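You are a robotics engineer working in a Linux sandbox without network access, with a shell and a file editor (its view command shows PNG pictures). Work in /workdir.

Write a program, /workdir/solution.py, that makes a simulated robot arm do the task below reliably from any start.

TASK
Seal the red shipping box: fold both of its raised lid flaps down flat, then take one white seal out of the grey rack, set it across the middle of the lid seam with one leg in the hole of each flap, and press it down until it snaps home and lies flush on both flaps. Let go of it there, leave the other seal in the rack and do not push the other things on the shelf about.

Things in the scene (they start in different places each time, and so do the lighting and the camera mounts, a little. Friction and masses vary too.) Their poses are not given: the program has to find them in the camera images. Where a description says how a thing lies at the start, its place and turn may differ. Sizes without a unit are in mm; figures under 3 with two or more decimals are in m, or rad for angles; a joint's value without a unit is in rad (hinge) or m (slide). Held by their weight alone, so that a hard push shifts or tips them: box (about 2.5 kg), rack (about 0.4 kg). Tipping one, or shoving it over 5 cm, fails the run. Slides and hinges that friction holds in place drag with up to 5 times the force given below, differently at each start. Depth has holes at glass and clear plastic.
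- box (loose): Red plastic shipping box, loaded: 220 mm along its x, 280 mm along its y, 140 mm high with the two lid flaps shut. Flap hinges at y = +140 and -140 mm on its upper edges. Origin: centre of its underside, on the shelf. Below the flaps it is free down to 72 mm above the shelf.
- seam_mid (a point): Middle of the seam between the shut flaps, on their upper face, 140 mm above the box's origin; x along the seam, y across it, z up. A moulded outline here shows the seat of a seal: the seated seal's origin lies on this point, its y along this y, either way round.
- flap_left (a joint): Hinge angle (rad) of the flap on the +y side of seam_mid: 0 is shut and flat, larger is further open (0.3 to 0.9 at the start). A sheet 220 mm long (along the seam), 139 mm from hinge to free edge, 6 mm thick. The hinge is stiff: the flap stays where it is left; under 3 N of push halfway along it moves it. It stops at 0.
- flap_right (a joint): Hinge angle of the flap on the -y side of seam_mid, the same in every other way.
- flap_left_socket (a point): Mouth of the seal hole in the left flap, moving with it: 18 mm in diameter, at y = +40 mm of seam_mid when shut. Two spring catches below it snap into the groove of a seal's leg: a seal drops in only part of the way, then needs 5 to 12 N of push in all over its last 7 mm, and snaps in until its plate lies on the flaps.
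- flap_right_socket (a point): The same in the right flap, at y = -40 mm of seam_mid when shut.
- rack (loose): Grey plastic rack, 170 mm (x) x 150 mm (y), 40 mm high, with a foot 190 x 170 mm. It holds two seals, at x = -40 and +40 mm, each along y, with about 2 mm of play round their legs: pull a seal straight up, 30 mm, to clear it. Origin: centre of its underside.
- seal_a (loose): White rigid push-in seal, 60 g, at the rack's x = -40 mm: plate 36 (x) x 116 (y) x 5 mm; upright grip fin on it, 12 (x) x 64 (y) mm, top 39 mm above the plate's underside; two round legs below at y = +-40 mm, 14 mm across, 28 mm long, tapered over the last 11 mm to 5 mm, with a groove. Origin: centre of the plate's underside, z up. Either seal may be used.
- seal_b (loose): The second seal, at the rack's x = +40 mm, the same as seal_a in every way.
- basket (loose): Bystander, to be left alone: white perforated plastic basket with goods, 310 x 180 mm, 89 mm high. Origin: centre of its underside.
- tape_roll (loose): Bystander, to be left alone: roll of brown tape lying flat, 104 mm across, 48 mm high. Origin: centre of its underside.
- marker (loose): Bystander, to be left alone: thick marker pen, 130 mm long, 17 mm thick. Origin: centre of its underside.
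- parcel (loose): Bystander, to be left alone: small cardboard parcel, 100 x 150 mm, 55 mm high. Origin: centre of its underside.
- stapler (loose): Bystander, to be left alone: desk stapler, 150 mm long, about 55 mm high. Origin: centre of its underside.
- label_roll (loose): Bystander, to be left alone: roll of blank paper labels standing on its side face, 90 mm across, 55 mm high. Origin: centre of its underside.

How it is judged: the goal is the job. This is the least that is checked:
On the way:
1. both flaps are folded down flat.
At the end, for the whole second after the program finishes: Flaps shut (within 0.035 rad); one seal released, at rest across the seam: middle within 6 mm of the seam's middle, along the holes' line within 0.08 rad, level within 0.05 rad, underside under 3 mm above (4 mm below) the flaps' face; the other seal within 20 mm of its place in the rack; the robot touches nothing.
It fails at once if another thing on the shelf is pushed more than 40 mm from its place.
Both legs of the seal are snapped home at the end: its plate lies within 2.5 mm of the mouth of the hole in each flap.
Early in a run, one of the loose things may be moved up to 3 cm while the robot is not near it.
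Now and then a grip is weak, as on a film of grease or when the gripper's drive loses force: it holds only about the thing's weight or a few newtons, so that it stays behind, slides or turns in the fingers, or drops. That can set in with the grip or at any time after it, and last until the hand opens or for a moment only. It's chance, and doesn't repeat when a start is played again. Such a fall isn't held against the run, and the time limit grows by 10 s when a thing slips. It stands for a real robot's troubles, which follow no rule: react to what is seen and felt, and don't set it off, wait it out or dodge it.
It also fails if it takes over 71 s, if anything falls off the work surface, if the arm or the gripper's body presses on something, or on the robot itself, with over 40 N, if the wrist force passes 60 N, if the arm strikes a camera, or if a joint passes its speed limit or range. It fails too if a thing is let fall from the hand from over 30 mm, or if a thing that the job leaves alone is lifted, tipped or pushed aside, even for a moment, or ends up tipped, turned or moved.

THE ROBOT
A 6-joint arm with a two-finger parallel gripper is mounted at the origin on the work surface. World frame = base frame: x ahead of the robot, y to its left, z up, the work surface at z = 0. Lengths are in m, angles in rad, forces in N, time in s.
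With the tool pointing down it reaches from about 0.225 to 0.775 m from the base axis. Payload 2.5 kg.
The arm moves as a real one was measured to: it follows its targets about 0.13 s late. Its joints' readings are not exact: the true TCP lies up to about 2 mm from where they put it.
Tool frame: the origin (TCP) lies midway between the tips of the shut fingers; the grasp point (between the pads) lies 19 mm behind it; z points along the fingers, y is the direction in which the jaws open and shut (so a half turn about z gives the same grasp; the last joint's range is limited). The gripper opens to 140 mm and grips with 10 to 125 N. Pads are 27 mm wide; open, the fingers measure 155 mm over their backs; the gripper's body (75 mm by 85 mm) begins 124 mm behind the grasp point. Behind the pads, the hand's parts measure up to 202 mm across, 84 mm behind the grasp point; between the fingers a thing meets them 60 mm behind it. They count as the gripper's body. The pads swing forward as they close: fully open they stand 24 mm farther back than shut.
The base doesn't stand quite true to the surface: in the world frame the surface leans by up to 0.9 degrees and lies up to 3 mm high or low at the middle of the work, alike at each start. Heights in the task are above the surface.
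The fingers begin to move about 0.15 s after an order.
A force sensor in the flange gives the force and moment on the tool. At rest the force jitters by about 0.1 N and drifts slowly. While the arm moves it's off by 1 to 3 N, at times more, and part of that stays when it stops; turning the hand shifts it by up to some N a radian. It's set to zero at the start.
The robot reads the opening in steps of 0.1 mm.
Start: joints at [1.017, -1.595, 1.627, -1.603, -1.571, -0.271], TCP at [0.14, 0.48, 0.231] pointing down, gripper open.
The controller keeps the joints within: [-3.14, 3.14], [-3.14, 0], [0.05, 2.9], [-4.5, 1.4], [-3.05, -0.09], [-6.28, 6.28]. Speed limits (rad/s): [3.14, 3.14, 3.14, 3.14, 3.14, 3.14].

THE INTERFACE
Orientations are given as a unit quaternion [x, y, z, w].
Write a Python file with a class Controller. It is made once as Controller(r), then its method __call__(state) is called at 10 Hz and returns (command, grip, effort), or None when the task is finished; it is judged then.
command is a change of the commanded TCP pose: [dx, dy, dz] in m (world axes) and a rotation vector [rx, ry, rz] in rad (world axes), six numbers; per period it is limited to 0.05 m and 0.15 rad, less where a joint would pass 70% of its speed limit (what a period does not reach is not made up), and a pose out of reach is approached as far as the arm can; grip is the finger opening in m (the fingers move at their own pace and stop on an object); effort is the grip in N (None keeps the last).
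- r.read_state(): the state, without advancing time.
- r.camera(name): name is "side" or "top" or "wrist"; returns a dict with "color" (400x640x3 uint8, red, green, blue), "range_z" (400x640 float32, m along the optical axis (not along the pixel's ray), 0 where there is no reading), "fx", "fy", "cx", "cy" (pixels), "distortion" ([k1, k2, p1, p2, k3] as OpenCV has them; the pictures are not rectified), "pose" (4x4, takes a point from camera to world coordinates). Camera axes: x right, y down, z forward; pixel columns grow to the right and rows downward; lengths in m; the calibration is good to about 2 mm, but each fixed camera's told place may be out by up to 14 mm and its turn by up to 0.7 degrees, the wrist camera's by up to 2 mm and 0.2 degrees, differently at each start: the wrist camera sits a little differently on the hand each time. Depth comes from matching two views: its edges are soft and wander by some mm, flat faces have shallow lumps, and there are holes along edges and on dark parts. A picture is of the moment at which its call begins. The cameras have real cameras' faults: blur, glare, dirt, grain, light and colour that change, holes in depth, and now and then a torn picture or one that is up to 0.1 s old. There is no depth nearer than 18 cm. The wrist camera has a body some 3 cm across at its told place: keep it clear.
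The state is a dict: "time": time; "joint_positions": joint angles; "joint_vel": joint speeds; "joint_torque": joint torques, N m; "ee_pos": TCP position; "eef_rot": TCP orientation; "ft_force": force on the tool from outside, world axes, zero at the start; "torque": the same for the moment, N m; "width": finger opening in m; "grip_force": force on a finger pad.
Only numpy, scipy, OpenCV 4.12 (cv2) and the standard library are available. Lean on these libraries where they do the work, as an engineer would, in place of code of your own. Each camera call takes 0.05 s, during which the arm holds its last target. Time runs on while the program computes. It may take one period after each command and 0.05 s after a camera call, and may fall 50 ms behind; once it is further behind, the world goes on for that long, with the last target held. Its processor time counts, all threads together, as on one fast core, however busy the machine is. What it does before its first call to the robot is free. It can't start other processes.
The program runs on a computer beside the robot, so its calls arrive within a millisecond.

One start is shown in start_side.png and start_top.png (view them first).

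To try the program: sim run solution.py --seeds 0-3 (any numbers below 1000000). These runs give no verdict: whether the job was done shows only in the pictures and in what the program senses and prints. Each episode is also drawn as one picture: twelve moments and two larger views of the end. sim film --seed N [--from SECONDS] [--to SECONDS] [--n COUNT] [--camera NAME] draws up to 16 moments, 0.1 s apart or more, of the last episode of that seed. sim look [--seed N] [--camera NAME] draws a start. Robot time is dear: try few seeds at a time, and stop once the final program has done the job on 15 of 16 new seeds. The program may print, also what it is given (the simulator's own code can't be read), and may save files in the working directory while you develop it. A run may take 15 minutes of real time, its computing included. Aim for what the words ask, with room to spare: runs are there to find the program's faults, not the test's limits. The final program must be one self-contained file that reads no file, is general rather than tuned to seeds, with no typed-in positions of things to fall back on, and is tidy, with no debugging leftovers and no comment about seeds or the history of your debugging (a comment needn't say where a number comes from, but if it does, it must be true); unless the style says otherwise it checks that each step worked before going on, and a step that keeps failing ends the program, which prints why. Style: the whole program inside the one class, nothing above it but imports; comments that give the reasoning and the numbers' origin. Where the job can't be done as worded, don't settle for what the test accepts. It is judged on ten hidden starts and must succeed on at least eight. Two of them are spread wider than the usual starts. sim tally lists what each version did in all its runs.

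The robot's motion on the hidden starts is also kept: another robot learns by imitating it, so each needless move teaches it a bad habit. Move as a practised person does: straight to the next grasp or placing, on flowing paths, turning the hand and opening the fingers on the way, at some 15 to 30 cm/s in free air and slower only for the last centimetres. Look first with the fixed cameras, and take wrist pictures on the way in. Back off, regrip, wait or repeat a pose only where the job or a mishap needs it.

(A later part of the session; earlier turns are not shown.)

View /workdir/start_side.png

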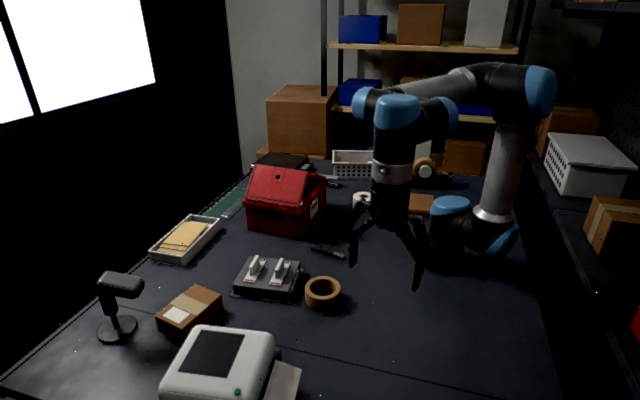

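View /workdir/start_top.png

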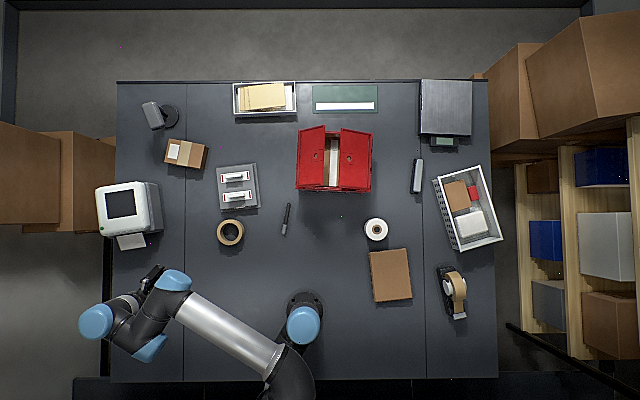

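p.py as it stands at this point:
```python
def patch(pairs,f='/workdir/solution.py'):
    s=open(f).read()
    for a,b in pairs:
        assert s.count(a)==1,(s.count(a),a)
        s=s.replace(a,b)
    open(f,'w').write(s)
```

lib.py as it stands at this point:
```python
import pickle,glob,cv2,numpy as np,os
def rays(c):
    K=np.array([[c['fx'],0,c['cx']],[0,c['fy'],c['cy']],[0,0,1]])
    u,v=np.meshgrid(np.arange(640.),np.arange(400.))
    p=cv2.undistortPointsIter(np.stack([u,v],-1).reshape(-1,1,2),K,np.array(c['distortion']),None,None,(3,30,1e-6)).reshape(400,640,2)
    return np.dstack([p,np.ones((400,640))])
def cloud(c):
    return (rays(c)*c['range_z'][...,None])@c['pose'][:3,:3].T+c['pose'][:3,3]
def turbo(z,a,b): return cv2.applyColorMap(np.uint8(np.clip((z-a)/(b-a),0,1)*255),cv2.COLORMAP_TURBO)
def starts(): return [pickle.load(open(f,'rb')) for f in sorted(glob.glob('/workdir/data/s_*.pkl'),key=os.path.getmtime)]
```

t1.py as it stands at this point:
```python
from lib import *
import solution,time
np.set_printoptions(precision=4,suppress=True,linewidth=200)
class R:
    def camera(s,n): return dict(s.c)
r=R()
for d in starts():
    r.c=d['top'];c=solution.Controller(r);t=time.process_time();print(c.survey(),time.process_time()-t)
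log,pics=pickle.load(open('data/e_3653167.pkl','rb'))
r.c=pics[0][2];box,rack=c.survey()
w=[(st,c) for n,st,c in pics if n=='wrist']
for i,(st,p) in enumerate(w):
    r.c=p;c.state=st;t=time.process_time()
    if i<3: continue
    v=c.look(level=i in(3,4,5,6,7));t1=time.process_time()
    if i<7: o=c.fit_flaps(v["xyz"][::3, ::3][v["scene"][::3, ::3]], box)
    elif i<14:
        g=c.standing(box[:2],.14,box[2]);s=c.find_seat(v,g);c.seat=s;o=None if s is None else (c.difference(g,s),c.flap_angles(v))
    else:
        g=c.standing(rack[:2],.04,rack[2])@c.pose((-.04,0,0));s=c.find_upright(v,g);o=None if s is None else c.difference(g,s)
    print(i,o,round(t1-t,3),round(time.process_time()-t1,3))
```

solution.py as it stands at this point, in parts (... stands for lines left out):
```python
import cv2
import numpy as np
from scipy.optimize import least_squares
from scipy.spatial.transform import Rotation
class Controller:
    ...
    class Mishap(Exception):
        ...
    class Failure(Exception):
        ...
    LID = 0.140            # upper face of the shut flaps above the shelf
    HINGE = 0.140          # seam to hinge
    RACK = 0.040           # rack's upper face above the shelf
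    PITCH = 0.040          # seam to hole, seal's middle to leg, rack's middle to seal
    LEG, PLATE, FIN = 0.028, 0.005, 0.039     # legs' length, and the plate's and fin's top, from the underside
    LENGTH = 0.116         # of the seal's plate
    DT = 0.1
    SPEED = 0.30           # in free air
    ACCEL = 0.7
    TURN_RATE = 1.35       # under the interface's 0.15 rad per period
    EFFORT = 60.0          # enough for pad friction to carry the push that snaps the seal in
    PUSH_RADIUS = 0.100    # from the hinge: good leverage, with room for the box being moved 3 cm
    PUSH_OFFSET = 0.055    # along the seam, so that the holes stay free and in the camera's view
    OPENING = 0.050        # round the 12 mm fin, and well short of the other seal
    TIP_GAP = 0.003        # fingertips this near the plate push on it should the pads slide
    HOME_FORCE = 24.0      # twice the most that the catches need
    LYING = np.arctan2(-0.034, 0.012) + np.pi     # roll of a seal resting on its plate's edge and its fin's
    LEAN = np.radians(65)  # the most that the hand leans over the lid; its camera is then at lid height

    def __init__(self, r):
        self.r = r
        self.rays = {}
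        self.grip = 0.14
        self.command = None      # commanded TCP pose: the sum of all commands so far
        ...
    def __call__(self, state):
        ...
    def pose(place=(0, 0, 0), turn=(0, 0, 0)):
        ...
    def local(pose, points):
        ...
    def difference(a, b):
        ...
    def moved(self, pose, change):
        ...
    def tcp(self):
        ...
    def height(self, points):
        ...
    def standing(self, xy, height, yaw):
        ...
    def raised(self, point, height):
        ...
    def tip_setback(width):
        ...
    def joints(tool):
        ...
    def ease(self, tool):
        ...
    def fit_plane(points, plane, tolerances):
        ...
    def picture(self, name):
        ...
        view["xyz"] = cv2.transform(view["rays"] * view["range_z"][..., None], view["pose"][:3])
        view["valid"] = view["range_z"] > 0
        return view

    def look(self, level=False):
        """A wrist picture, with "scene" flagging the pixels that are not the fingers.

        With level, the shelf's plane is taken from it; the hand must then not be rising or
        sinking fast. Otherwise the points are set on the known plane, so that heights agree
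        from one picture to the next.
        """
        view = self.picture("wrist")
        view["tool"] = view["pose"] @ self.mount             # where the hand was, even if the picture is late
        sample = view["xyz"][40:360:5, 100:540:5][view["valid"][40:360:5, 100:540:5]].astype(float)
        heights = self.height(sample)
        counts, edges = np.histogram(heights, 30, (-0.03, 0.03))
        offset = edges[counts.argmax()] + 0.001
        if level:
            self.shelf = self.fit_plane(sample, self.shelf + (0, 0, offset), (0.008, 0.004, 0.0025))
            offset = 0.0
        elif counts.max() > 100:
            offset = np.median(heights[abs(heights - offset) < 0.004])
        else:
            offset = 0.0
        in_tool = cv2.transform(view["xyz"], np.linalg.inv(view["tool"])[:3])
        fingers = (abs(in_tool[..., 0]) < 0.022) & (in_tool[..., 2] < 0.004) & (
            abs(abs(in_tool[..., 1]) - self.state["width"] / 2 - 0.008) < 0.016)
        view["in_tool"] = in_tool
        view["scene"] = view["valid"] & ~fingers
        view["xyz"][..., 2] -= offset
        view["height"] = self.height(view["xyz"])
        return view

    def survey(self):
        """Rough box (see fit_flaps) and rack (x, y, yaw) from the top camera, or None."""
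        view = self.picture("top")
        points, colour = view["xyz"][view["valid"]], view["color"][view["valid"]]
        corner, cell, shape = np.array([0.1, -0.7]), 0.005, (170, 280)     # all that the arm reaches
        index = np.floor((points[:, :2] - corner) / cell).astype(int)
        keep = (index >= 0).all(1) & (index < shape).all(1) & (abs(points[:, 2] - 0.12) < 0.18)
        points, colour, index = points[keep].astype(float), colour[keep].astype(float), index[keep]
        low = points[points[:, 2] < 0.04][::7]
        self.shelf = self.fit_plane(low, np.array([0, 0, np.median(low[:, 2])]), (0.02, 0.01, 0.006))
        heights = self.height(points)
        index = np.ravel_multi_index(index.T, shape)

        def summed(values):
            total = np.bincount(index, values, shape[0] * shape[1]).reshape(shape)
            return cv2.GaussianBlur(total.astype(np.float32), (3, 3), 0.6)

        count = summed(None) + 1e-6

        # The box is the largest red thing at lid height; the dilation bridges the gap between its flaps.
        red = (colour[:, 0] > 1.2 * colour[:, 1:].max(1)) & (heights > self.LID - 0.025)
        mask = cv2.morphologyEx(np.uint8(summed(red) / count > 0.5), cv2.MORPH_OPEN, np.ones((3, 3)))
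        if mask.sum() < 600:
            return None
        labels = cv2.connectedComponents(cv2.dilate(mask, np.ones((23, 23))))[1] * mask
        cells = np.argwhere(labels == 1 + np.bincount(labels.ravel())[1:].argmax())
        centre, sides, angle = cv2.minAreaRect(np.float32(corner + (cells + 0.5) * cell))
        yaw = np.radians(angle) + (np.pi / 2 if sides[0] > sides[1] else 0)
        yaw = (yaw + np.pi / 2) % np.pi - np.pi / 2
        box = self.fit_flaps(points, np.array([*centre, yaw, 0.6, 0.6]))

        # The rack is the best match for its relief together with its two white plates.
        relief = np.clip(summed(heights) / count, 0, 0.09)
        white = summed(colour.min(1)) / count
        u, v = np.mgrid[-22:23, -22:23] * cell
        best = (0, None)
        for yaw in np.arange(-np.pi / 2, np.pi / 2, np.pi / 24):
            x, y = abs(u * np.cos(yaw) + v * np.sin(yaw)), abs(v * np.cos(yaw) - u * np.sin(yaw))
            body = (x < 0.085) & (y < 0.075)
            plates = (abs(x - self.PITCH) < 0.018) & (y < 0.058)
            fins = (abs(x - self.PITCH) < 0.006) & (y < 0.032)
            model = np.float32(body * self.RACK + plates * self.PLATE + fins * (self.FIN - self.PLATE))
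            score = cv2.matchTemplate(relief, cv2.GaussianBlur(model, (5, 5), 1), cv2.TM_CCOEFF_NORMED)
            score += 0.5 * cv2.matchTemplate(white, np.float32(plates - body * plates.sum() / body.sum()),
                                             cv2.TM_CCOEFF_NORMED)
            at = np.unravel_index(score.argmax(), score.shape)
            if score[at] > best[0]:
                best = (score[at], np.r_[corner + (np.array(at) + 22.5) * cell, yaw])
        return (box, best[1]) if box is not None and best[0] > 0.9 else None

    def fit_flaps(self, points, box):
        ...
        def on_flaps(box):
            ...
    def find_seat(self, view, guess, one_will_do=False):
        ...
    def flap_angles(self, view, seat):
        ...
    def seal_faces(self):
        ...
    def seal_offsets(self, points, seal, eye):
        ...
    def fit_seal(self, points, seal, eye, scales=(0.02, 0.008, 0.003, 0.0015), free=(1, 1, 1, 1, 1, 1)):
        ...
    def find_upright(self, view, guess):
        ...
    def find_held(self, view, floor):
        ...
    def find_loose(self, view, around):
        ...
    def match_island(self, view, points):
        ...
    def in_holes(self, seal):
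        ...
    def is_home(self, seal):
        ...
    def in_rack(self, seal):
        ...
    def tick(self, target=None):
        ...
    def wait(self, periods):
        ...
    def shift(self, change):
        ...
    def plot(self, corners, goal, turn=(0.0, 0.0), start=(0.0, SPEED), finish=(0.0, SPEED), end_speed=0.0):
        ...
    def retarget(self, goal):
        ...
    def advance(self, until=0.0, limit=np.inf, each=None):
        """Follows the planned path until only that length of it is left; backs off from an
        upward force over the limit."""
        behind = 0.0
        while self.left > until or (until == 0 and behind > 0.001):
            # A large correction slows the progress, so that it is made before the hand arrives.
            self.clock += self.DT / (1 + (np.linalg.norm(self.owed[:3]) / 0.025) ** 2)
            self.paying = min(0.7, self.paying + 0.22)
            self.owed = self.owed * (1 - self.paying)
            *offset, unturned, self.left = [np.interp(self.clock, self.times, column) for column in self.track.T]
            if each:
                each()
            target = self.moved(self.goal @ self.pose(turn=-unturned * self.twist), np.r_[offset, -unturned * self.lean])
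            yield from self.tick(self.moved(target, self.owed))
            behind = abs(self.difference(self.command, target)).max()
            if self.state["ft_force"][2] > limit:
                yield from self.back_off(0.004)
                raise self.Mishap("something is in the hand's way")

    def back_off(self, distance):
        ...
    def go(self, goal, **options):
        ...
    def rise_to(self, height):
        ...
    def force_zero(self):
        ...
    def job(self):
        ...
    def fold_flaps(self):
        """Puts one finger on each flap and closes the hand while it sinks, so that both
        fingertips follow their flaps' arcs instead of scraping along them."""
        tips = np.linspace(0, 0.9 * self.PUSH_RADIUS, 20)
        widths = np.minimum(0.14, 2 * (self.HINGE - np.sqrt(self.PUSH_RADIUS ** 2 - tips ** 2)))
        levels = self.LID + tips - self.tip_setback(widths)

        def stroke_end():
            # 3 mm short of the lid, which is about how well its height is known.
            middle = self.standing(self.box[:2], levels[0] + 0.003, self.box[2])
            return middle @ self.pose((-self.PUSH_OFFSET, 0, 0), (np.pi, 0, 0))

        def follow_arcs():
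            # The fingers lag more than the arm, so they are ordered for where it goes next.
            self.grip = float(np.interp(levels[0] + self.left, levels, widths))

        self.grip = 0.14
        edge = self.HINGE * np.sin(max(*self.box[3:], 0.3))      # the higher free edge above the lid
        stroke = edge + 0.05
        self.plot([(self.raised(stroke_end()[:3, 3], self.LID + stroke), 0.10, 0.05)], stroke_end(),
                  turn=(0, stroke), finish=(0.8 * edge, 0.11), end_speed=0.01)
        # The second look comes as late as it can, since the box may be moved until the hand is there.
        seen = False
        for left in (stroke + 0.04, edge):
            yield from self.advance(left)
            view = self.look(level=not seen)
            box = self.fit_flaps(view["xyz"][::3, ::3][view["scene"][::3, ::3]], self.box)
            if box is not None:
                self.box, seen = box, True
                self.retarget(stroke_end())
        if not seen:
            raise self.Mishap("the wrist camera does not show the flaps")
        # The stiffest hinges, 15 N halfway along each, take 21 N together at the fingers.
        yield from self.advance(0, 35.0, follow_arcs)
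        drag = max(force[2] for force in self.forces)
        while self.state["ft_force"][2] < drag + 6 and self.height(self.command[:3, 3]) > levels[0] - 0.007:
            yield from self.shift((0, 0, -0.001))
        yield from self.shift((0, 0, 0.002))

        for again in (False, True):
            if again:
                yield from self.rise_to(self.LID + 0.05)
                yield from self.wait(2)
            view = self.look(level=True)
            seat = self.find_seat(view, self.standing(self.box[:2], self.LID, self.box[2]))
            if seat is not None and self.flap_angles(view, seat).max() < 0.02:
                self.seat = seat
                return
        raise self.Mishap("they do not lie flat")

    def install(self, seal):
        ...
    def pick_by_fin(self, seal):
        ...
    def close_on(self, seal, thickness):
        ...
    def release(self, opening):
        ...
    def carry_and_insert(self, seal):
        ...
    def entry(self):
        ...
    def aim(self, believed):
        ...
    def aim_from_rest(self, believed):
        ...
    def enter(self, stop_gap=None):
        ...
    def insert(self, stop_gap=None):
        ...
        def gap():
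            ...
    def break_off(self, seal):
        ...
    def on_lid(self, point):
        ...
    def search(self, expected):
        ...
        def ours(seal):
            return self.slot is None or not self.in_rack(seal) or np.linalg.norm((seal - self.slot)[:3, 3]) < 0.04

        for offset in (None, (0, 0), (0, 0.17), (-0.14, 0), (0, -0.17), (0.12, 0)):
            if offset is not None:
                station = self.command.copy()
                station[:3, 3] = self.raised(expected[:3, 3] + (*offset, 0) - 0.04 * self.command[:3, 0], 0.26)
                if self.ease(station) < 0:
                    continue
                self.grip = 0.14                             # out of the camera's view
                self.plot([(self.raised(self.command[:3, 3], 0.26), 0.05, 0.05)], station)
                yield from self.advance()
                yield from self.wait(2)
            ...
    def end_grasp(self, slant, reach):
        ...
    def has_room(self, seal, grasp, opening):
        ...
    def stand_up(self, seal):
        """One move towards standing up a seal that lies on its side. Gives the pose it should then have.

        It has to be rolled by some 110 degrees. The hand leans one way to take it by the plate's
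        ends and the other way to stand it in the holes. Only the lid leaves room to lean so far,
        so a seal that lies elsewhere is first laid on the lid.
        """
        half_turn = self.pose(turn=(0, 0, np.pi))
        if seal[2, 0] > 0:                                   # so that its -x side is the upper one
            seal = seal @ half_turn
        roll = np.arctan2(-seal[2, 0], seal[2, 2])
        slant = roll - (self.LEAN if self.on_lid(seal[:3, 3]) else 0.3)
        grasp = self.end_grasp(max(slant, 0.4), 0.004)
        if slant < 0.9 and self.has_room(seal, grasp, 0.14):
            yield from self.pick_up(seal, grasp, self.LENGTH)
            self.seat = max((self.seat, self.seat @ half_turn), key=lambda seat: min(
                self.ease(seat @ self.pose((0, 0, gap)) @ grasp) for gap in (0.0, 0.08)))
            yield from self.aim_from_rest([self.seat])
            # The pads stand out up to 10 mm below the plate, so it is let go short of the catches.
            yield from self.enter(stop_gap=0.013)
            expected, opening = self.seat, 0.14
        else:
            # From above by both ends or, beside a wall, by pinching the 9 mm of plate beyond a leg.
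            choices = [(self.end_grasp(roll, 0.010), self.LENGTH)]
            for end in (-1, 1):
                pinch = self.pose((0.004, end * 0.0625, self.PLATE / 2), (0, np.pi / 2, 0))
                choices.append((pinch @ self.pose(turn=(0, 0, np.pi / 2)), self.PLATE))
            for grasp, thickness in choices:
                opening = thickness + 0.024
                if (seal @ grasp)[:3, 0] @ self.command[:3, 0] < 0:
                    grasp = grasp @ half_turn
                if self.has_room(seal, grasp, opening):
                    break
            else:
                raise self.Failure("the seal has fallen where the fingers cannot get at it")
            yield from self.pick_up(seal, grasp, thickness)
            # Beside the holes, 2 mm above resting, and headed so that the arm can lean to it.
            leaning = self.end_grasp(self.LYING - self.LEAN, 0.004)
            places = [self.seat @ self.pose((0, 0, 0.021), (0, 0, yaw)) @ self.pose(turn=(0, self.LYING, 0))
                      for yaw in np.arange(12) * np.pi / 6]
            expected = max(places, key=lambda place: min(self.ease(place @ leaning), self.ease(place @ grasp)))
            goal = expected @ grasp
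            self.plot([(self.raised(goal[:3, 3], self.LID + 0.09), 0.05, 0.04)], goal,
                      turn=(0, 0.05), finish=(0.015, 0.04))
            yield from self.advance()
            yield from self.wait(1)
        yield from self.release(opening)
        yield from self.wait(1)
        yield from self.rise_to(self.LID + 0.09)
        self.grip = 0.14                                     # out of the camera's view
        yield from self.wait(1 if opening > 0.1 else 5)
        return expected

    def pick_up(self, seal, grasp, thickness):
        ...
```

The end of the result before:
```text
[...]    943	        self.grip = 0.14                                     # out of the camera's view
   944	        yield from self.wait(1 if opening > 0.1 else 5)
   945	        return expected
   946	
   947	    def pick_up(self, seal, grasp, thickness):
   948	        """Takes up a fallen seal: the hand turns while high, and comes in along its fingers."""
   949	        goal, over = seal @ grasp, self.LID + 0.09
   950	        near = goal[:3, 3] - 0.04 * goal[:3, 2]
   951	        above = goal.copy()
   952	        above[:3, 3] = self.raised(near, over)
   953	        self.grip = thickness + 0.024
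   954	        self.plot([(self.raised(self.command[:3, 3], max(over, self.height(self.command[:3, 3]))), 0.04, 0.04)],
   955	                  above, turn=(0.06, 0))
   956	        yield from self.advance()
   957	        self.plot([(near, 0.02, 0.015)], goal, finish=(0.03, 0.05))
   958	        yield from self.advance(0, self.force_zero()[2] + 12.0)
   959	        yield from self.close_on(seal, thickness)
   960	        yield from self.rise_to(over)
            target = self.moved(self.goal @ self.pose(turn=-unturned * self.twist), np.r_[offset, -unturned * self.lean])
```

```bash
cd /workdir; cat > e8.py <<'E'
from p import patch
patch([
('''        # The box is the largest red thing at lid height; the dilation bridges the gap between its flaps.
        red = (colour[:, 0] > 1.2 * colour[:, 1:].max(1)) & (heights > self.LID - 0.025)
        mask = cv2.morphologyEx(np.uint8(summed(red) / count > 0.5), cv2.MORPH_OPEN, np.ones((3, 3)))
        if mask.sum() < 600:
            return None
        labels = cv2.connectedComponents(cv2.dilate(mask, np.ones((23, 23))))[1] * mask
        cells = np.argwhere(labels == 1 + np.bincount(labels.ravel())[1:].argmax())
''','''        # The flaps are what stands at lid height and is red, if only in part: glare can bleach the rest.
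        red = summed(colour[:, 0] > 1.2 * colour[:, 1:].max(1)) / count
        tall = cv2.morphologyEx(np.uint8(summed(heights > self.LID - 0.02) / count > 0.5),
                                cv2.MORPH_OPEN, np.ones((5, 5)))
        labels = cv2.connectedComponents(tall)[1]
        area = np.bincount(labels.ravel())
        flaps = (area > 300) & (np.bincount(labels.ravel(), red.ravel()) > 0.2 * area)
        cells = np.argwhere(flaps[labels] & (tall > 0))
        if len(cells) < 600:
            return None
'''),
('''        With level, the shelf's plane is taken from it; the hand must then not be rising or
        sinking fast. Otherwise the points are set on the known plane, so that heights agree
        from one picture to the next.
''','''        With level, the shelf's plane is taken from it. Otherwise its points are set on the
        known plane, so that heights agree from one picture to the next.
'''),
("LEAN = np.radians(65)  # the most that the hand leans over the lid; its camera is then at lid height","LEAN = np.radians(65)  # the most that the hand leans over the lid: its camera then just clears it"),
("LYING = np.arctan2(-0.034, 0.012) + np.pi     # roll of a seal resting on its plate's edge and its fin's","LYING = np.arctan2(0.034, -0.012)         # roll of a seal that rests on the edges of its plate and fin"),
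("# Beside the holes, 2 mm above resting,","# In the middle of the lid, 2 mm above resting,"),
('''        yield from self.rise_to(self.LID + 0.09)
        self.grip = 0.14                                     # out of the camera's view
        yield from self.wait(1 if opening > 0.1 else 5)
''','''        self.grip = 0.14                                     # out of the camera's view
        yield from self.rise_to(self.LID + 0.09)
        yield from self.wait(1)
'''),
('''            target = self.moved(self.goal @ self.pose(turn=-unturned * self.twist), np.r_[offset, -unturned * self.lean])
''','''            target = self.goal @ self.pose(turn=-unturned * self.twist)
            target = self.moved(target, np.r_[offset, -unturned * self.lean])
'''),
('''        drag = max(force[2] for force in self.forces)
        while self.state["ft_force"][2] < drag + 6 and''','''        # Then on at 1 cm/s until the stops push back harder than the hinges did.
        stopped = min(max(force[2] for force in self.forces) + 6, 28.0)
        while self.state["ft_force"][2] < stopped and'''),
])
E
python3 e8.py; cat > t1.py <<'E'
from lib import *
import solution,time
np.set_printoptions(precision=3,suppress=True,linewidth=200)
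class R:
    def camera(s,n): return dict(s.c)
r=R()
for d in starts():
    r.c=d['top'];c=solution.Controller(r);print(c.survey())
E
python3 t1.py; wc -l solution.py; sed -n 242,500p solution.py
```

```bash
cd /workdir; sleep 3; sed -n 500,732p solution.py
```

```text
(array([ 0.543, -0.092, -0.299,  0.623,  0.481]), array([0.522, 0.283, 0.524]))
(array([0.541, 0.164, 0.034, 0.7  , 0.731]), array([ 0.617, -0.252,  0.   ]))
(array([ 0.633, -0.189, -0.236,  0.712,  0.51 ]), array([ 0.637,  0.233, -0.131]))
(array([0.482, 0.275, 0.279, 0.51 , 0.425]), array([ 0.508, -0.222,  0.   ]))
(array([ 0.618, -0.091, -0.258,  0.859,  0.408]), array([0.488, 0.248, 0.   ]))
(array([ 0.599,  0.097, -0.137,  0.766,  0.68 ]), array([ 0.557, -0.232,  0.262]))
(array([ 0.527, -0.119, -0.069,  0.42 ,  0.801]), array([0.493, 0.228, 0.262]))
(array([ 0.452,  0.279, -0.137,  0.596,  0.715]), array([ 0.583, -0.042, -0.131]))
964 solution.py
            at = np.unravel_index(score.argmax(), score.shape)
            if score[at] > best[0]:
                best = (score[at], np.r_[corner + (np.array(at) + 22.5) * cell, yaw])
        return (box, best[1]) if box is not None and best[0] > 0.9 else None

    def fit_flaps(self, points, box):
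        """Refines box = (x, y, yaw, left flap's angle, right flap's angle); None if it does not fit."""
        points = points[(self.height(points) > self.LID - 0.012) & (self.height(points) < 0.27)]
        points = points[np.hypot(*(points[:, :2] - box[:2]).T) < 0.24]
        points = points[::max(1, len(points) // 1200)].astype(float)
        rise = self.height(points) - self.LID

        def on_flaps(box):
            """Each point along the seam, from its hinge, and off its flap's face; and its side."""
            x, y = ((points[:, :2] - box[:2]) @ self.pose(turn=(0, 0, box[2]))[:2, :2]).T
            angle, run = np.where(y > 0, box[3], box[4]), self.HINGE - abs(y)
            return x, run * np.cos(angle) + rise * np.sin(angle), rise * np.cos(angle) - run * np.sin(angle), y > 0

        for tolerance in (0.05, 0.015, 0.006):
            x, radius, off, _ = on_flaps(box)
            use = (abs(x) < 0.1 + tolerance) & (abs(radius - 0.08) < 0.055) & (abs(off) < tolerance)
            if use.sum() < 200:
                return None
            # The faces say nothing about a shift along the seam, so only the one across it is free.
            free = np.r_[[[-np.sin(box[2]), np.cos(box[2]), 0, 0, 0]], np.eye(5)[2:]]
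            fit = least_squares(lambda p: on_flaps(box + p @ free)[2][use], np.zeros(4), loss="soft_l1",
                                f_scale=0.002, x_scale=(0.01, 0.1, 0.1, 0.1), max_nfev=5)
            box = box + fit.x @ free
        x, radius, off, left = on_flaps(box)
        use = (abs(radius - 0.08) < 0.055) & (abs(off) < 0.005)
        if min((use & left).sum(), (use & ~left).sum()) < 60:
            return None
        # Of the two ends of the 220 mm flaps, the near one is in view all along the way in.
        box[:2] += (np.percentile(x[use], 1) + 0.106) * np.array([np.cos(box[2]), np.sin(box[2])])
        return box

    def find_seat(self, view, guess, one_will_do=False):
        """The seat's pose from the holes in the shut lid, or None. One hole gives no turn."""
        eye = self.local(guess, view["pose"][:3, 3])
        rays = cv2.transform(view["rays"], guess[:3, :3].T @ view["pose"][:3, :3])
        on_lid = eye[:2] - rays[..., :2] * (eye[2] / np.minimum(rays[..., 2:], -0.1))
        # A hole reads as too deep or not at all; the opening wipes out the seam and specks.
        deep = ~view["valid"] | (view["height"] < self.LID - 0.003)
        deep = cv2.morphologyEx(np.uint8(deep), cv2.MORPH_OPEN, cv2.getStructuringElement(cv2.MORPH_ELLIPSE, (7, 7)))
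        _, labels, stats, _ = cv2.connectedComponentsWithStats(deep)
        holes = []
        for label, (u, v, w, h, area) in enumerate(stats):
            if 80 < area < 1500:
                spot = on_lid[v:v + h, u:u + w][labels[v:v + h, u:u + w] == label]
                radii = 2 * np.sqrt(np.linalg.eigvalsh(np.cov(spot.T)))
                if abs(radii - 0.009).max() < 0.003 and np.hypot(*spot.mean(0)) < 0.11:
                    holes.append(spot.mean(0))
        for a in holes:
            for b in holes:
                span = a - b
                if abs(np.hypot(*span) - 2 * self.PITCH) < 0.003 and span[1] > 0.07:
                    return guess @ self.pose((*(a + b) / 2, 0), (0, 0, np.arctan2(-span[0], span[1])))
        for hole in holes if one_will_do else []:
            shift = hole - (0, np.copysign(self.PITCH, hole[1]))
            if np.hypot(*shift) < 0.036:
                return guess @ self.pose((*shift, 0))
        return None

    def flap_angles(self, view, seat):
        """Both flaps' slopes, for nearly shut flaps."""
        x, y, z = self.local(seat, view["xyz"][::2, ::2][view["scene"][::2, ::2]]).T
        angles = []
        for side in (y, -y):
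            use = (abs(x) < 0.09) & (abs(x) > 0.025) & (side > 0.01) & (side < 0.12) & (abs(z - 0.01) < 0.018)
            angles.append(-np.polyfit(side[use], z[use], 1)[0] if use.sum() > 100 else np.inf)
        return np.array(angles)

    def seal_faces(self):
        """The seal as rectangles (low corners, high corners, normals), its legs taken as square."""
        blocks = [((-0.018, -0.058, 0), (0.018, 0.058, self.PLATE)),
                  ((-0.006, -0.032, self.PLATE), (0.006, 0.032, self.FIN))]
        blocks += [((-0.006, y - 0.006, -0.024), (0.006, y + 0.006, 0)) for y in (-self.PITCH, self.PITCH)]
        faces = []
        for block in np.array(blocks):
            for axis in range(3):
                for end in range(2):
                    face = block.copy()
                    face[:, axis] = block[end, axis]
                    faces.append((*face, np.eye(3)[axis] * (2 * end - 1)))
        return np.array(faces).transpose(1, 0, 2)

    def seal_offsets(self, points, seal, eye):
        """Points in the seal's frame, and their offsets from the nearest face that the eye can see."""
        low, high, normal = self.faces
        seen = ((self.local(seal, eye) - low) * normal).sum(1) > 0
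        points = self.local(seal, points)
        offsets = points[:, None] - np.clip(points[:, None], low[seen], high[seen])
        nearest = np.einsum("ijk,ijk->ij", offsets, offsets).argmin(1)
        return points, offsets[np.arange(len(points)), nearest]

    def fit_seal(self, points, seal, eye, scales=(0.02, 0.008, 0.003, 0.0015), free=(1, 1, 1, 1, 1, 1)):
        """Iterative closest point fit of a seal's pose, along and about those of its own axes
        that are free. Also gives the share of the points that lie on it."""
        points = points[::max(1, len(points) // 500)].astype(float)
        for scale in np.repeat(scales, 3):
            at, offsets = self.seal_offsets(points, seal, eye)
            distance = np.linalg.norm(offsets, axis=1) + 1e-9
            direction = offsets / distance[:, None]
            slope = np.c_[direction, np.cross(at, direction)] * free
            weighted = slope.T / (1 + (distance / scale) ** 2) ** 2
            step = np.linalg.solve(weighted @ slope + np.diag([0.5] * 3 + [2e-4] * 3), weighted @ distance)
            seal = seal @ self.pose(step[:3], step[3:])
        return seal, np.mean(distance < 0.002)

    def find_upright(self, view, guess):
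        """The seal nearest to the guess that stands at its height, found by its fin's top, or None."""
        base = self.height(guess[:3, 3])
        near = view["scene"] & (np.hypot(*(view["xyz"][..., :2] - np.float32(guess[:2, 3])).T).T < 0.17)
        tops = near & (abs(view["height"] - base - self.FIN - 0.002) < 0.008)
        _, labels, stats, _ = cv2.connectedComponentsWithStats(np.uint8(tops))
        points = view["xyz"][near & (view["height"] > base + self.PLATE / 2)]
        fins = [self.local(guess, view["xyz"][labels == k])[:, :2] for k in np.flatnonzero(stats[:, 4] > 200)[1:]]
        for fin in sorted(fins, key=lambda fin: np.hypot(*fin.mean(0))):
            spread, axes = np.linalg.eigh(np.cov(fin.T))
            width, length = np.sqrt(12 * spread)
            if width > 0.018 or abs(length - 0.062) > 0.012 or np.hypot(*fin.mean(0)) > 0.07:
                continue
            seal = guess @ self.pose((*fin.mean(0), 0), (0, 0, -np.arctan(axes[0, 1] / axes[1, 1])))
            own = points[(abs(self.local(seal, points)) < (0.024, 0.064, 0.06)).all(1)]
            seal, share = self.fit_seal(own, seal, view["pose"][:3, 3], (0.003, 0.0015), (1, 1, 1, 1, 0, 1))
            if share > 0.7:
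                return seal
        return None

    def find_held(self, view, floor):
        """The carried seal's pose in the tool frame, or None; floor is the height of what lies below."""
        in_tool = view["in_tool"][view["scene"] & (view["height"] > floor + 0.003)]
        own = in_tool[(abs(self.local(self.held, in_tool) + (0, 0, 0.005)) < (0.026, 0.075, 0.05)).all(1)]
        if len(own) < 300:
            return None
        # Flat pads leave it free only to slide between them and to turn about their normal.
        free = np.r_[1, 1, 1, abs(self.held[1, :3]) > 0.7]
        held, share = self.fit_seal(own, self.held, self.local(view["tool"], view["pose"][:3, 3]), free=free)
        return held if share > 0.6 else None

    def find_loose(self, view, around):
        """Poses of the seals within 0.3 m of a place, however they lie, nearest first."""
        xyz, height, cell = view["xyz"], view["height"], 0.004
        normal = np.cross(cv2.Sobel(xyz, -1, 1, 0, ksize=5), cv2.Sobel(xyz, -1, 0, 1, ksize=5))
        upward = abs(normal[..., 2]) > 0.5 * np.linalg.norm(normal, axis=2)
        cells = np.floor((xyz[..., :2] - around[:2]) / cell).astype(int) + 75
        things = view["scene"] & (cells >= 0).all(2) & (cells < 150).all(2) & (height > 0.008) & (height < 0.2)
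        things &= (abs(height - self.RACK) > 0.0028) & (abs(height - self.LID) > 0.0028)
        darkest = view["color"].min(2)
        pale = (darkest > 0.75 * view["color"].max(2)) & (darkest > np.median(darkest[abs(height) < 0.003]))
        points, seals = xyz[things], []
        # Walls are left out so that things fall apart into islands; colour parts those that touch.
        for tops in (things & upward, things & upward & pale):
            grid = np.zeros((150, 150), np.uint8)
            np.add.at(grid, tuple(cells[tops].T), 1)
            count, labels = cv2.connectedComponents(cv2.dilate(np.uint8(grid > 2), np.ones((3, 3))))
            island = labels[tuple(cells[things].T)]
            for k in range(1, count):
                own = points[island == k]
                if len(own) > 500 and all(np.linalg.norm(seal[:3, 3] - own.mean(0)) > 0.04 for seal in seals):
                    seals += self.match_island(view, own)
        return sorted(seals, key=lambda seal: np.hypot(*(seal[:2, 3] - around[:2])))

    def match_island(self, view, points):
        """[pose] if the points are a seal, else []: tries it at several rolls about its long axis."""
        centre = points.mean(0)
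        spread, axes = np.linalg.eigh(np.cov(points.T))
        if not 0.065 < np.sqrt(12 * spread[2]) < 0.14 or np.sqrt(12 * spread[1]) > 0.08:
            return []
        across = np.cross(axes[:, 2], (0, 0, 1))
        across /= np.linalg.norm(across)
        frame = self.pose(centre)
        frame[:3, :3] = np.c_[across, axes[:, 2], np.cross(across, axes[:, 2])]
        inside = np.array([(x, side * y, z) for side in (-1, 1) for x, y, z in (
            (-0.012, 0.05, 0.003), (0.012, 0.05, 0.003), (0, 0.025, 0.033), (0, self.PITCH, -0.012))])
        matrix = np.array([[view["fx"], 0, view["cx"]], [0, view["fy"], view["cy"]], [0, 0, 1]])
        best, found = 0.65, []
        for roll in (0, 1.0, -1.0, self.LYING, -self.LYING):
            start = frame @ self.pose(turn=(0, roll, 0)) @ self.pose((0, 0, -0.012))
            start[2, 3] -= 0.004                             # only its upper side is seen
            seal, share = self.fit_seal(points, start, view["pose"][:3, 3])
            # The camera cannot have seen through any part of a true seal.
            probes = self.local(view["pose"], inside @ seal[:3, :3].T + seal[:3, 3])
            pixels = cv2.projectPoints(probes, np.zeros(3), np.zeros(3), matrix, np.array(view["distortion"]))[0]
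            u, v = np.clip(np.rint(pixels[:, 0]).astype(int), 0, (639, 399)).T
            if share > best and (view["range_z"][v, u] < probes[:, 2] + 0.004).all():
                best, found = share, [seal]
        return found

    def in_holes(self, seal):
        """An upright seal that is nearer to the lid than its legs are long has them in the holes."""
        return seal[2, 2] > 0.9 and (abs(self.local(self.seat, seal[:3, 3])) < (0.035, 0.035, 0.018)).all()

    def is_home(self, seal):
        """Whether the last picture shows the plate on the lid at both legs. A leg that has not
        snapped holds its end up to 7 mm high."""
        x, y, z = self.local(self.seat, self.view["xyz"][::3, ::3][self.view["scene"][::3, ::3]]).T
        lid = z[(abs(abs(x) - 0.05) < 0.025) & (abs(y) < 0.08) & (abs(z) < 0.005)]
        legs = self.local(self.seat, seal[:3, 3] + np.outer((-self.PITCH, self.PITCH), seal[:3, 1]))
        return self.in_holes(seal) and legs[:, 2].max() - (np.median(lid) if len(lid) else 0) < 0.0016

    def in_rack(self, seal):
        return seal[2, 2] > 0.99 and abs(self.height(seal[:3, 3]) - self.RACK) < 0.003

    # ------------------------------------------------------------------ moving

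    def tick(self, target=None):
        """One period's command towards a pose. It keeps inside the robot's limits on a step,
        because a step that the robot cut short would be missing from self.command."""
        change = np.zeros(6) if target is None else self.difference(self.command, target)
        swing = self.joints(self.moved(self.command, change)) - self.joints(self.command)
        if np.isnan(swing).any():
            raise self.Failure("the pose is out of the arm's reach")
        swing = abs((swing + np.pi) % (2 * np.pi) - np.pi).max()
        change /= max(1, np.linalg.norm(change[:3]) / 0.045, np.linalg.norm(change[3:]) / 0.149, swing / 0.2)
        self.command = self.moved(self.command, change)
        yield change, self.grip, self.EFFORT
        if self.held is not None and self.state["width"] < self.held_width / 2:
            self.held = None
            raise self.Mishap("the seal has slipped out of the fingers")

    def wait(self, periods):
        for _ in range(periods):
            yield from self.tick()

    def shift(self, change):
        yield from self.tick(self.moved(self.command, np.r_[change, 0, 0, 0]))

    def plot(self, corners, goal, turn=(0.0, 0.0), start=(0.0, SPEED), finish=(0.0, SPEED), end_speed=0.0):
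        """Plans a flowing path to the goal pose, for advance to follow.

        corners: (point, distance before it, distance after it) over which each is rounded off.
        turn: lengths at the start and at the end over which the hand does not turn.
        start, finish: (length, speed limit) at the two ends.
        """
        nodes = [self.command[:3, 3]] + [corner[0] for corner in corners] + [goal[:3, 3]]
        line, t = [nodes[0]], np.linspace(0, 1, 40)[:, None]
        for k, (point, before, after) in enumerate(corners, 1):
            legs = []
            for other, cut in ((k - 1, before), (k + 1, after)):
                leg, most = nodes[other] - point, 1.0 if other in (0, len(nodes) - 1) else 0.5
                legs.append(leg * min(most, cut / (np.linalg.norm(leg) + 1e-9)))
            line.extend(point + legs[0] * (1 - t) ** 2 + legs[1] * t ** 2)
        line = np.array(line + [nodes[-1]])
        along = np.r_[0, np.cumsum(np.linalg.norm(np.diff(line, axis=0), axis=1) + 1e-7)]
        s, ds = np.linspace(0, along[-1], 300, retstep=True)
        line = np.column_stack([np.interp(s, along, axis) for axis in line.T])

        # The turn is a lean about one fixed axis plus a twist about the fingers, so that the wrist
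        # does not swing round. It gathers and loses pace over the outer quarters of its stretch.
        lean = Rotation.align_vectors([goal[:3, 2]], [self.command[:3, 2]])[0]
        twist = (lean.inv() * Rotation.from_matrix(goal[:3, :3] @ self.command[:3, :3].T)).as_rotvec()
        lean = lean.as_rotvec()
        spin = twist @ self.command[:3, 2]
        spin += (self.joints(goal)[5] - self.joints(self.command)[5] - spin + np.pi) % (2 * np.pi) - np.pi
        if abs(self.state["joint_positions"][5] + spin) > 5.6:     # the last joint ends at 6.28: go the other way
            twist -= np.sign(spin) * 2 * np.pi * self.command[:3, 2]
        first, last = min(turn[0], 0.4 * s[-1]), s[-1] - min(turn[1], 0.5 * s[-1])
        pace = np.clip(4 * np.minimum(s - first, last - s) / (last - first), 0, 1)
```

```text
        pace = np.clip(4 * np.minimum(s - first, last - s) / (last - first), 0, 1)
        pace /= pace.sum()

        bend = np.linalg.norm(np.gradient(np.gradient(line, ds, axis=0), ds, axis=0), axis=1)
        speed = np.clip(np.sqrt(1.5 * self.ACCEL / (bend + 1e-6)), 0.03, self.SPEED)
        speed = np.minimum(speed, self.TURN_RATE * ds / (pace * np.linalg.norm([lean, twist]) + 1e-9))
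        speed = np.minimum(speed, np.where(s < start[0], start[1], np.inf))
        speed = np.minimum(speed, np.where(s[-1] - s < finish[0], finish[1], np.inf))
        speed[0], speed[-1] = 0.0, end_speed
        speed = np.sqrt((speed ** 2 + 2 * self.ACCEL * abs(s[:, None] - s)).min(1))
        times = np.r_[0, np.cumsum(2 * ds / (speed[1:] + speed[:-1]))]
        # Each row: the offset from the goal, the share of the turn left and the length of path left.
        # A last row runs on at the end speed, so that the step that arrives is a whole one.
        track = np.c_[line - line[-1], 1 - np.cumsum(pace), s[-1] - s]
        self.track = np.r_[track, [(track[-1] - track[-2]) / ds * end_speed * self.DT]]
        self.times = np.r_[times, times[-1] + self.DT]
        self.goal, self.clock, self.left = goal, 0.0, s[-1]
        self.lean, self.twist = lean, twist @ self.command[:3, :3]
        self.owed, self.paying = np.zeros(6), 0.0

    def retarget(self, goal):
        """Moves the planned path's goal; advance blends the correction in."""
        self.owed = self.owed + self.difference(goal, self.goal)
        self.goal, self.paying = goal, 0.0

    def advance(self, until=0.0, limit=np.inf, each=None):
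        """Follows the planned path until only that length of it is left; backs off from an
        upward force over the limit."""
        behind = 0.0
        while self.left > until or (until == 0 and behind > 0.001):
            # A large correction slows the progress, so that it is made before the hand arrives.
            self.clock += self.DT / (1 + (np.linalg.norm(self.owed[:3]) / 0.025) ** 2)
            self.paying = min(0.7, self.paying + 0.22)
            self.owed = self.owed * (1 - self.paying)
            *offset, unturned, self.left = [np.interp(self.clock, self.times, column) for column in self.track.T]
            if each:
                each()
            target = self.goal @ self.pose(turn=-unturned * self.twist)
            target = self.moved(target, np.r_[offset, -unturned * self.lean])
            yield from self.tick(self.moved(target, self.owed))
            behind = abs(self.difference(self.command, target)).max()
            if self.state["ft_force"][2] > limit:
                yield from self.back_off(0.004)
                raise self.Mishap("something is in the hand's way")

    def back_off(self, distance):
        """Takes the load off at once, by dropping the lead that the target has over the arm."""
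        yield from self.shift((0, 0, self.state["ee_pos"][2] + distance - self.command[2, 3]))

    def go(self, goal, **options):
        self.plot([], goal, **options)
        yield from self.advance()

    def rise_to(self, height):
        """Goes up at least to that height, standing the hand upright once it has left the ground."""
        height = max(height, self.height(self.command[:3, 3]))
        turn = Rotation.align_vectors([(*self.shelf[:2], -1)], [self.command[:3, 2]])[0].as_rotvec()
        goal = self.moved(self.command, np.r_[0, 0, height - self.height(self.command[:3, 3]), turn])
        yield from self.go(goal, turn=(0.04, 0))

    def force_zero(self):
        """The sensor's offset changes with every move, so it is read afresh just before a contact."""
        return np.median(self.forces, axis=0)

    # ------------------------------------------------------------------ the job

    def job(self):
        for _ in range(3):
            found = self.survey()
            if found:
                break
        else:
            raise self.Failure("the top camera does not show the box and the rack")
        self.box, rack = found
        self.mount = np.linalg.inv(self.picture("wrist")["pose"]) @ self.tcp()

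        for _ in range(3):
            try:
                yield from self.fold_flaps()
                break
            except self.Mishap as why:
                print("trying the flaps again:", why)
                yield from self.rise_to(self.LID + 0.15)
        else:
            raise self.Failure("the flaps do not shut")

        # Of the two seals, the one nearer the base is the easier reach.
        seal = min((self.standing(rack[:2], self.RACK, rack[2]) @ self.pose((x, 0, 0))
                    for x in (-self.PITCH, self.PITCH)), key=lambda seal: np.hypot(*seal[:2, 3]))
        for _ in range(7):
            try:
                expected = yield from (self.install(seal) if seal[2, 2] > 0.75 else self.stand_up(seal))
            except self.Mishap as why:
                print("looking for the seal:", why)
                expected = yield from self.break_off(seal)
            seal = yield from self.search(expected)
            if self.is_home(seal):
                print("done: the flaps are shut and the seal lies flush")
                return
        raise self.Failure("the seal does not go home")

    def fold_flaps(self):
        """Puts one finger on each flap and closes the hand while it sinks, so that both
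        fingertips follow their flaps' arcs instead of scraping along them."""
        tips = np.linspace(0, 0.9 * self.PUSH_RADIUS, 20)
        widths = np.minimum(0.14, 2 * (self.HINGE - np.sqrt(self.PUSH_RADIUS ** 2 - tips ** 2)))
        levels = self.LID + tips - self.tip_setback(widths)

        def stroke_end():
            # 3 mm short of the lid, which is about how well its height is known.
            middle = self.standing(self.box[:2], levels[0] + 0.003, self.box[2])
            return middle @ self.pose((-self.PUSH_OFFSET, 0, 0), (np.pi, 0, 0))

        def follow_arcs():
            # The fingers lag more than the arm, so they are ordered for where it goes next.
            self.grip = float(np.interp(levels[0] + self.left, levels, widths))

        self.grip = 0.14
        edge = self.HINGE * np.sin(max(*self.box[3:], 0.3))      # the higher free edge above the lid
        stroke = edge + 0.05
        self.plot([(self.raised(stroke_end()[:3, 3], self.LID + stroke), 0.10, 0.05)], stroke_end(),
                  turn=(0, stroke), finish=(0.8 * edge, 0.11), end_speed=0.01)
        # The second look comes as late as it can, since the box may be moved until the hand is there.
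        seen = False
        for left in (stroke + 0.04, edge):
            yield from self.advance(left)
            view = self.look(level=not seen)
            box = self.fit_flaps(view["xyz"][::3, ::3][view["scene"][::3, ::3]], self.box)
            if box is not None:
                self.box, seen = box, True
                self.retarget(stroke_end())
        if not seen:
            raise self.Mishap("the wrist camera does not show the flaps")
        # The stiffest hinges, 15 N halfway along each, take 21 N together at the fingers.
        yield from self.advance(0, 35.0, follow_arcs)
        # Then on at 1 cm/s until the stops push back harder than the hinges did.
        stopped = min(max(force[2] for force in self.forces) + 6, 28.0)
        while self.state["ft_force"][2] < stopped and self.height(self.command[:3, 3]) > levels[0] - 0.007:
            yield from self.shift((0, 0, -0.001))
        yield from self.shift((0, 0, 0.002))

        for again in (False, True):
            if again:
                yield from self.rise_to(self.LID + 0.05)
                yield from self.wait(2)
            view = self.look(level=True)
            seat = self.find_seat(view, self.standing(self.box[:2], self.LID, self.box[2]))
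            if seat is not None and self.flap_angles(view, seat).max() < 0.02:
                self.seat = seat
                return
        raise self.Mishap("they do not lie flat")

    def install(self, seal):
        """Takes an upright seal by its fin and presses it home. Gives the pose it should then have."""
        if self.in_holes(seal):
            # It may lean in the holes; the jaws straighten it about the place where its legs go in.
            gap = self.local(self.seat, seal[:3, 3])[2]
            self.seat[:2, 3] = seal[:2, 3] - gap * seal[:2, 2]
            yield from self.pick_by_fin(self.seat @ self.pose((0, 0, gap)))
            yield from self.insert()
        else:
            seal = yield from self.pick_by_fin(seal)
            yield from self.carry_and_insert(seal)
        yield from self.release(0.04)
        yield from self.rise_to(self.LID + 0.07)
        return self.seat

    def pick_by_fin(self, seal):
        # The camera, on the seal's +y side, is to lead on the way to the box, to see the holes.
        heading = self.seat[:3, 3] - seal[:3, 3]
        if seal[:3, 1] @ (heading if np.hypot(*heading[:2]) > 0.15 else self.command[:3, 0]) < 0:
            seal = seal @ self.pose(turn=(0, 0, np.pi))
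        grasp = self.pose((0, 0, self.PLATE + self.TIP_GAP), (0, 0, np.pi / 2)) @ self.pose(turn=(np.pi, 0, 0))
        here, goal = self.command[:3, 3], (seal @ grasp)[:3, 3]
        far = np.hypot(*(goal - here)[:2]) > 0.06
        over = max(self.height(here), self.height(goal) + 0.06, self.LID + 0.045 if far else 0)
        drop = over - self.height(goal)
        self.plot([(self.raised(here, over), 0.035, 0.06), (self.raised(goal, over), 0.08, min(0.06, drop - 0.045))],
                  seal @ grasp, turn=(0.015, max(drop - 0.02, 0.045)), finish=(0.03, 0.10))
        if self.slot is None:
            yield from self.advance(self.left - 0.015)
            self.grip, seen = self.OPENING, False
            for left in (drop - 0.02, 0.075):
                yield from self.advance(left)
                better = self.find_upright(self.look(), seal)
                if better is not None:
                    seal, seen = better, True
                    self.retarget(seal @ grasp)
            if not seen:
                raise self.Mishap("it is not where the top camera saw it")
            self.slot = seal
        self.grip = self.OPENING
        yield from self.advance(0.008, 15.0)
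        self.grip = 0.0                                      # the fingers arrive just after the arm
        yield from self.advance()
        yield from self.close_on(seal, 0.012)
        return seal

    def close_on(self, seal, thickness):
        """Waits for a firm grip of the right width; a weak one is taken afresh."""
        for _ in range(3):
            self.grip = 0.0
            for _ in range(7):
                yield from self.tick()
                if self.state["grip_force"] > 0.5 * self.EFFORT and abs(self.state["width"] - thickness) < 0.005:
                    self.held, self.held_width = np.linalg.inv(self.command) @ seal, self.state["width"]
                    return
            if abs(self.state["width"] - thickness) > 0.005:
                break
            self.grip = thickness + 0.015
            yield from self.wait(3)
        raise self.Mishap("the fingers do not hold it")

    def release(self, opening):
        self.held, self.grip = None, opening
        yield from self.shift((0, 0, 0.001))
        yield from self.wait(1)

    def carry_and_insert(self, seal):
        """Lifts the seal along its legs and takes it over the box's edge into the holes."""
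        if self.seat[:3, 1] @ seal[:3, 1] < 0:               # either way round will do: take the smaller turn
            self.seat = self.seat @ self.pose(turn=(0, 0, np.pi))
        over = self.height(self.entry()[:3, 3]) + 0.03
        climb = max(over - self.height(self.command[:3, 3]), 0.03)
        corners = [(self.command[:3, 3] + seal[:3, 2] * 0.03, 0.005, 0.005)] if seal[2, 2] < 0.99 else []
        top = (corners[0][0] if corners else self.command[:3, 3]).copy()
        top[2] = self.command[2, 3] + climb
        corners += [(top, min(0.08, climb - 0.025), 0.06), (self.raised(self.entry()[:3, 3], over), 0.06, 0.022)]
        self.plot(corners, self.entry(), turn=(0.06, 0.03), start=(0.025, 0.12), end_speed=0.02)
        if self.in_rack(seal):
            # A weak grip shows as the legs come out, while the seal can still be put back.
            yield from self.advance(self.left - 0.035)
            view = self.look()
```

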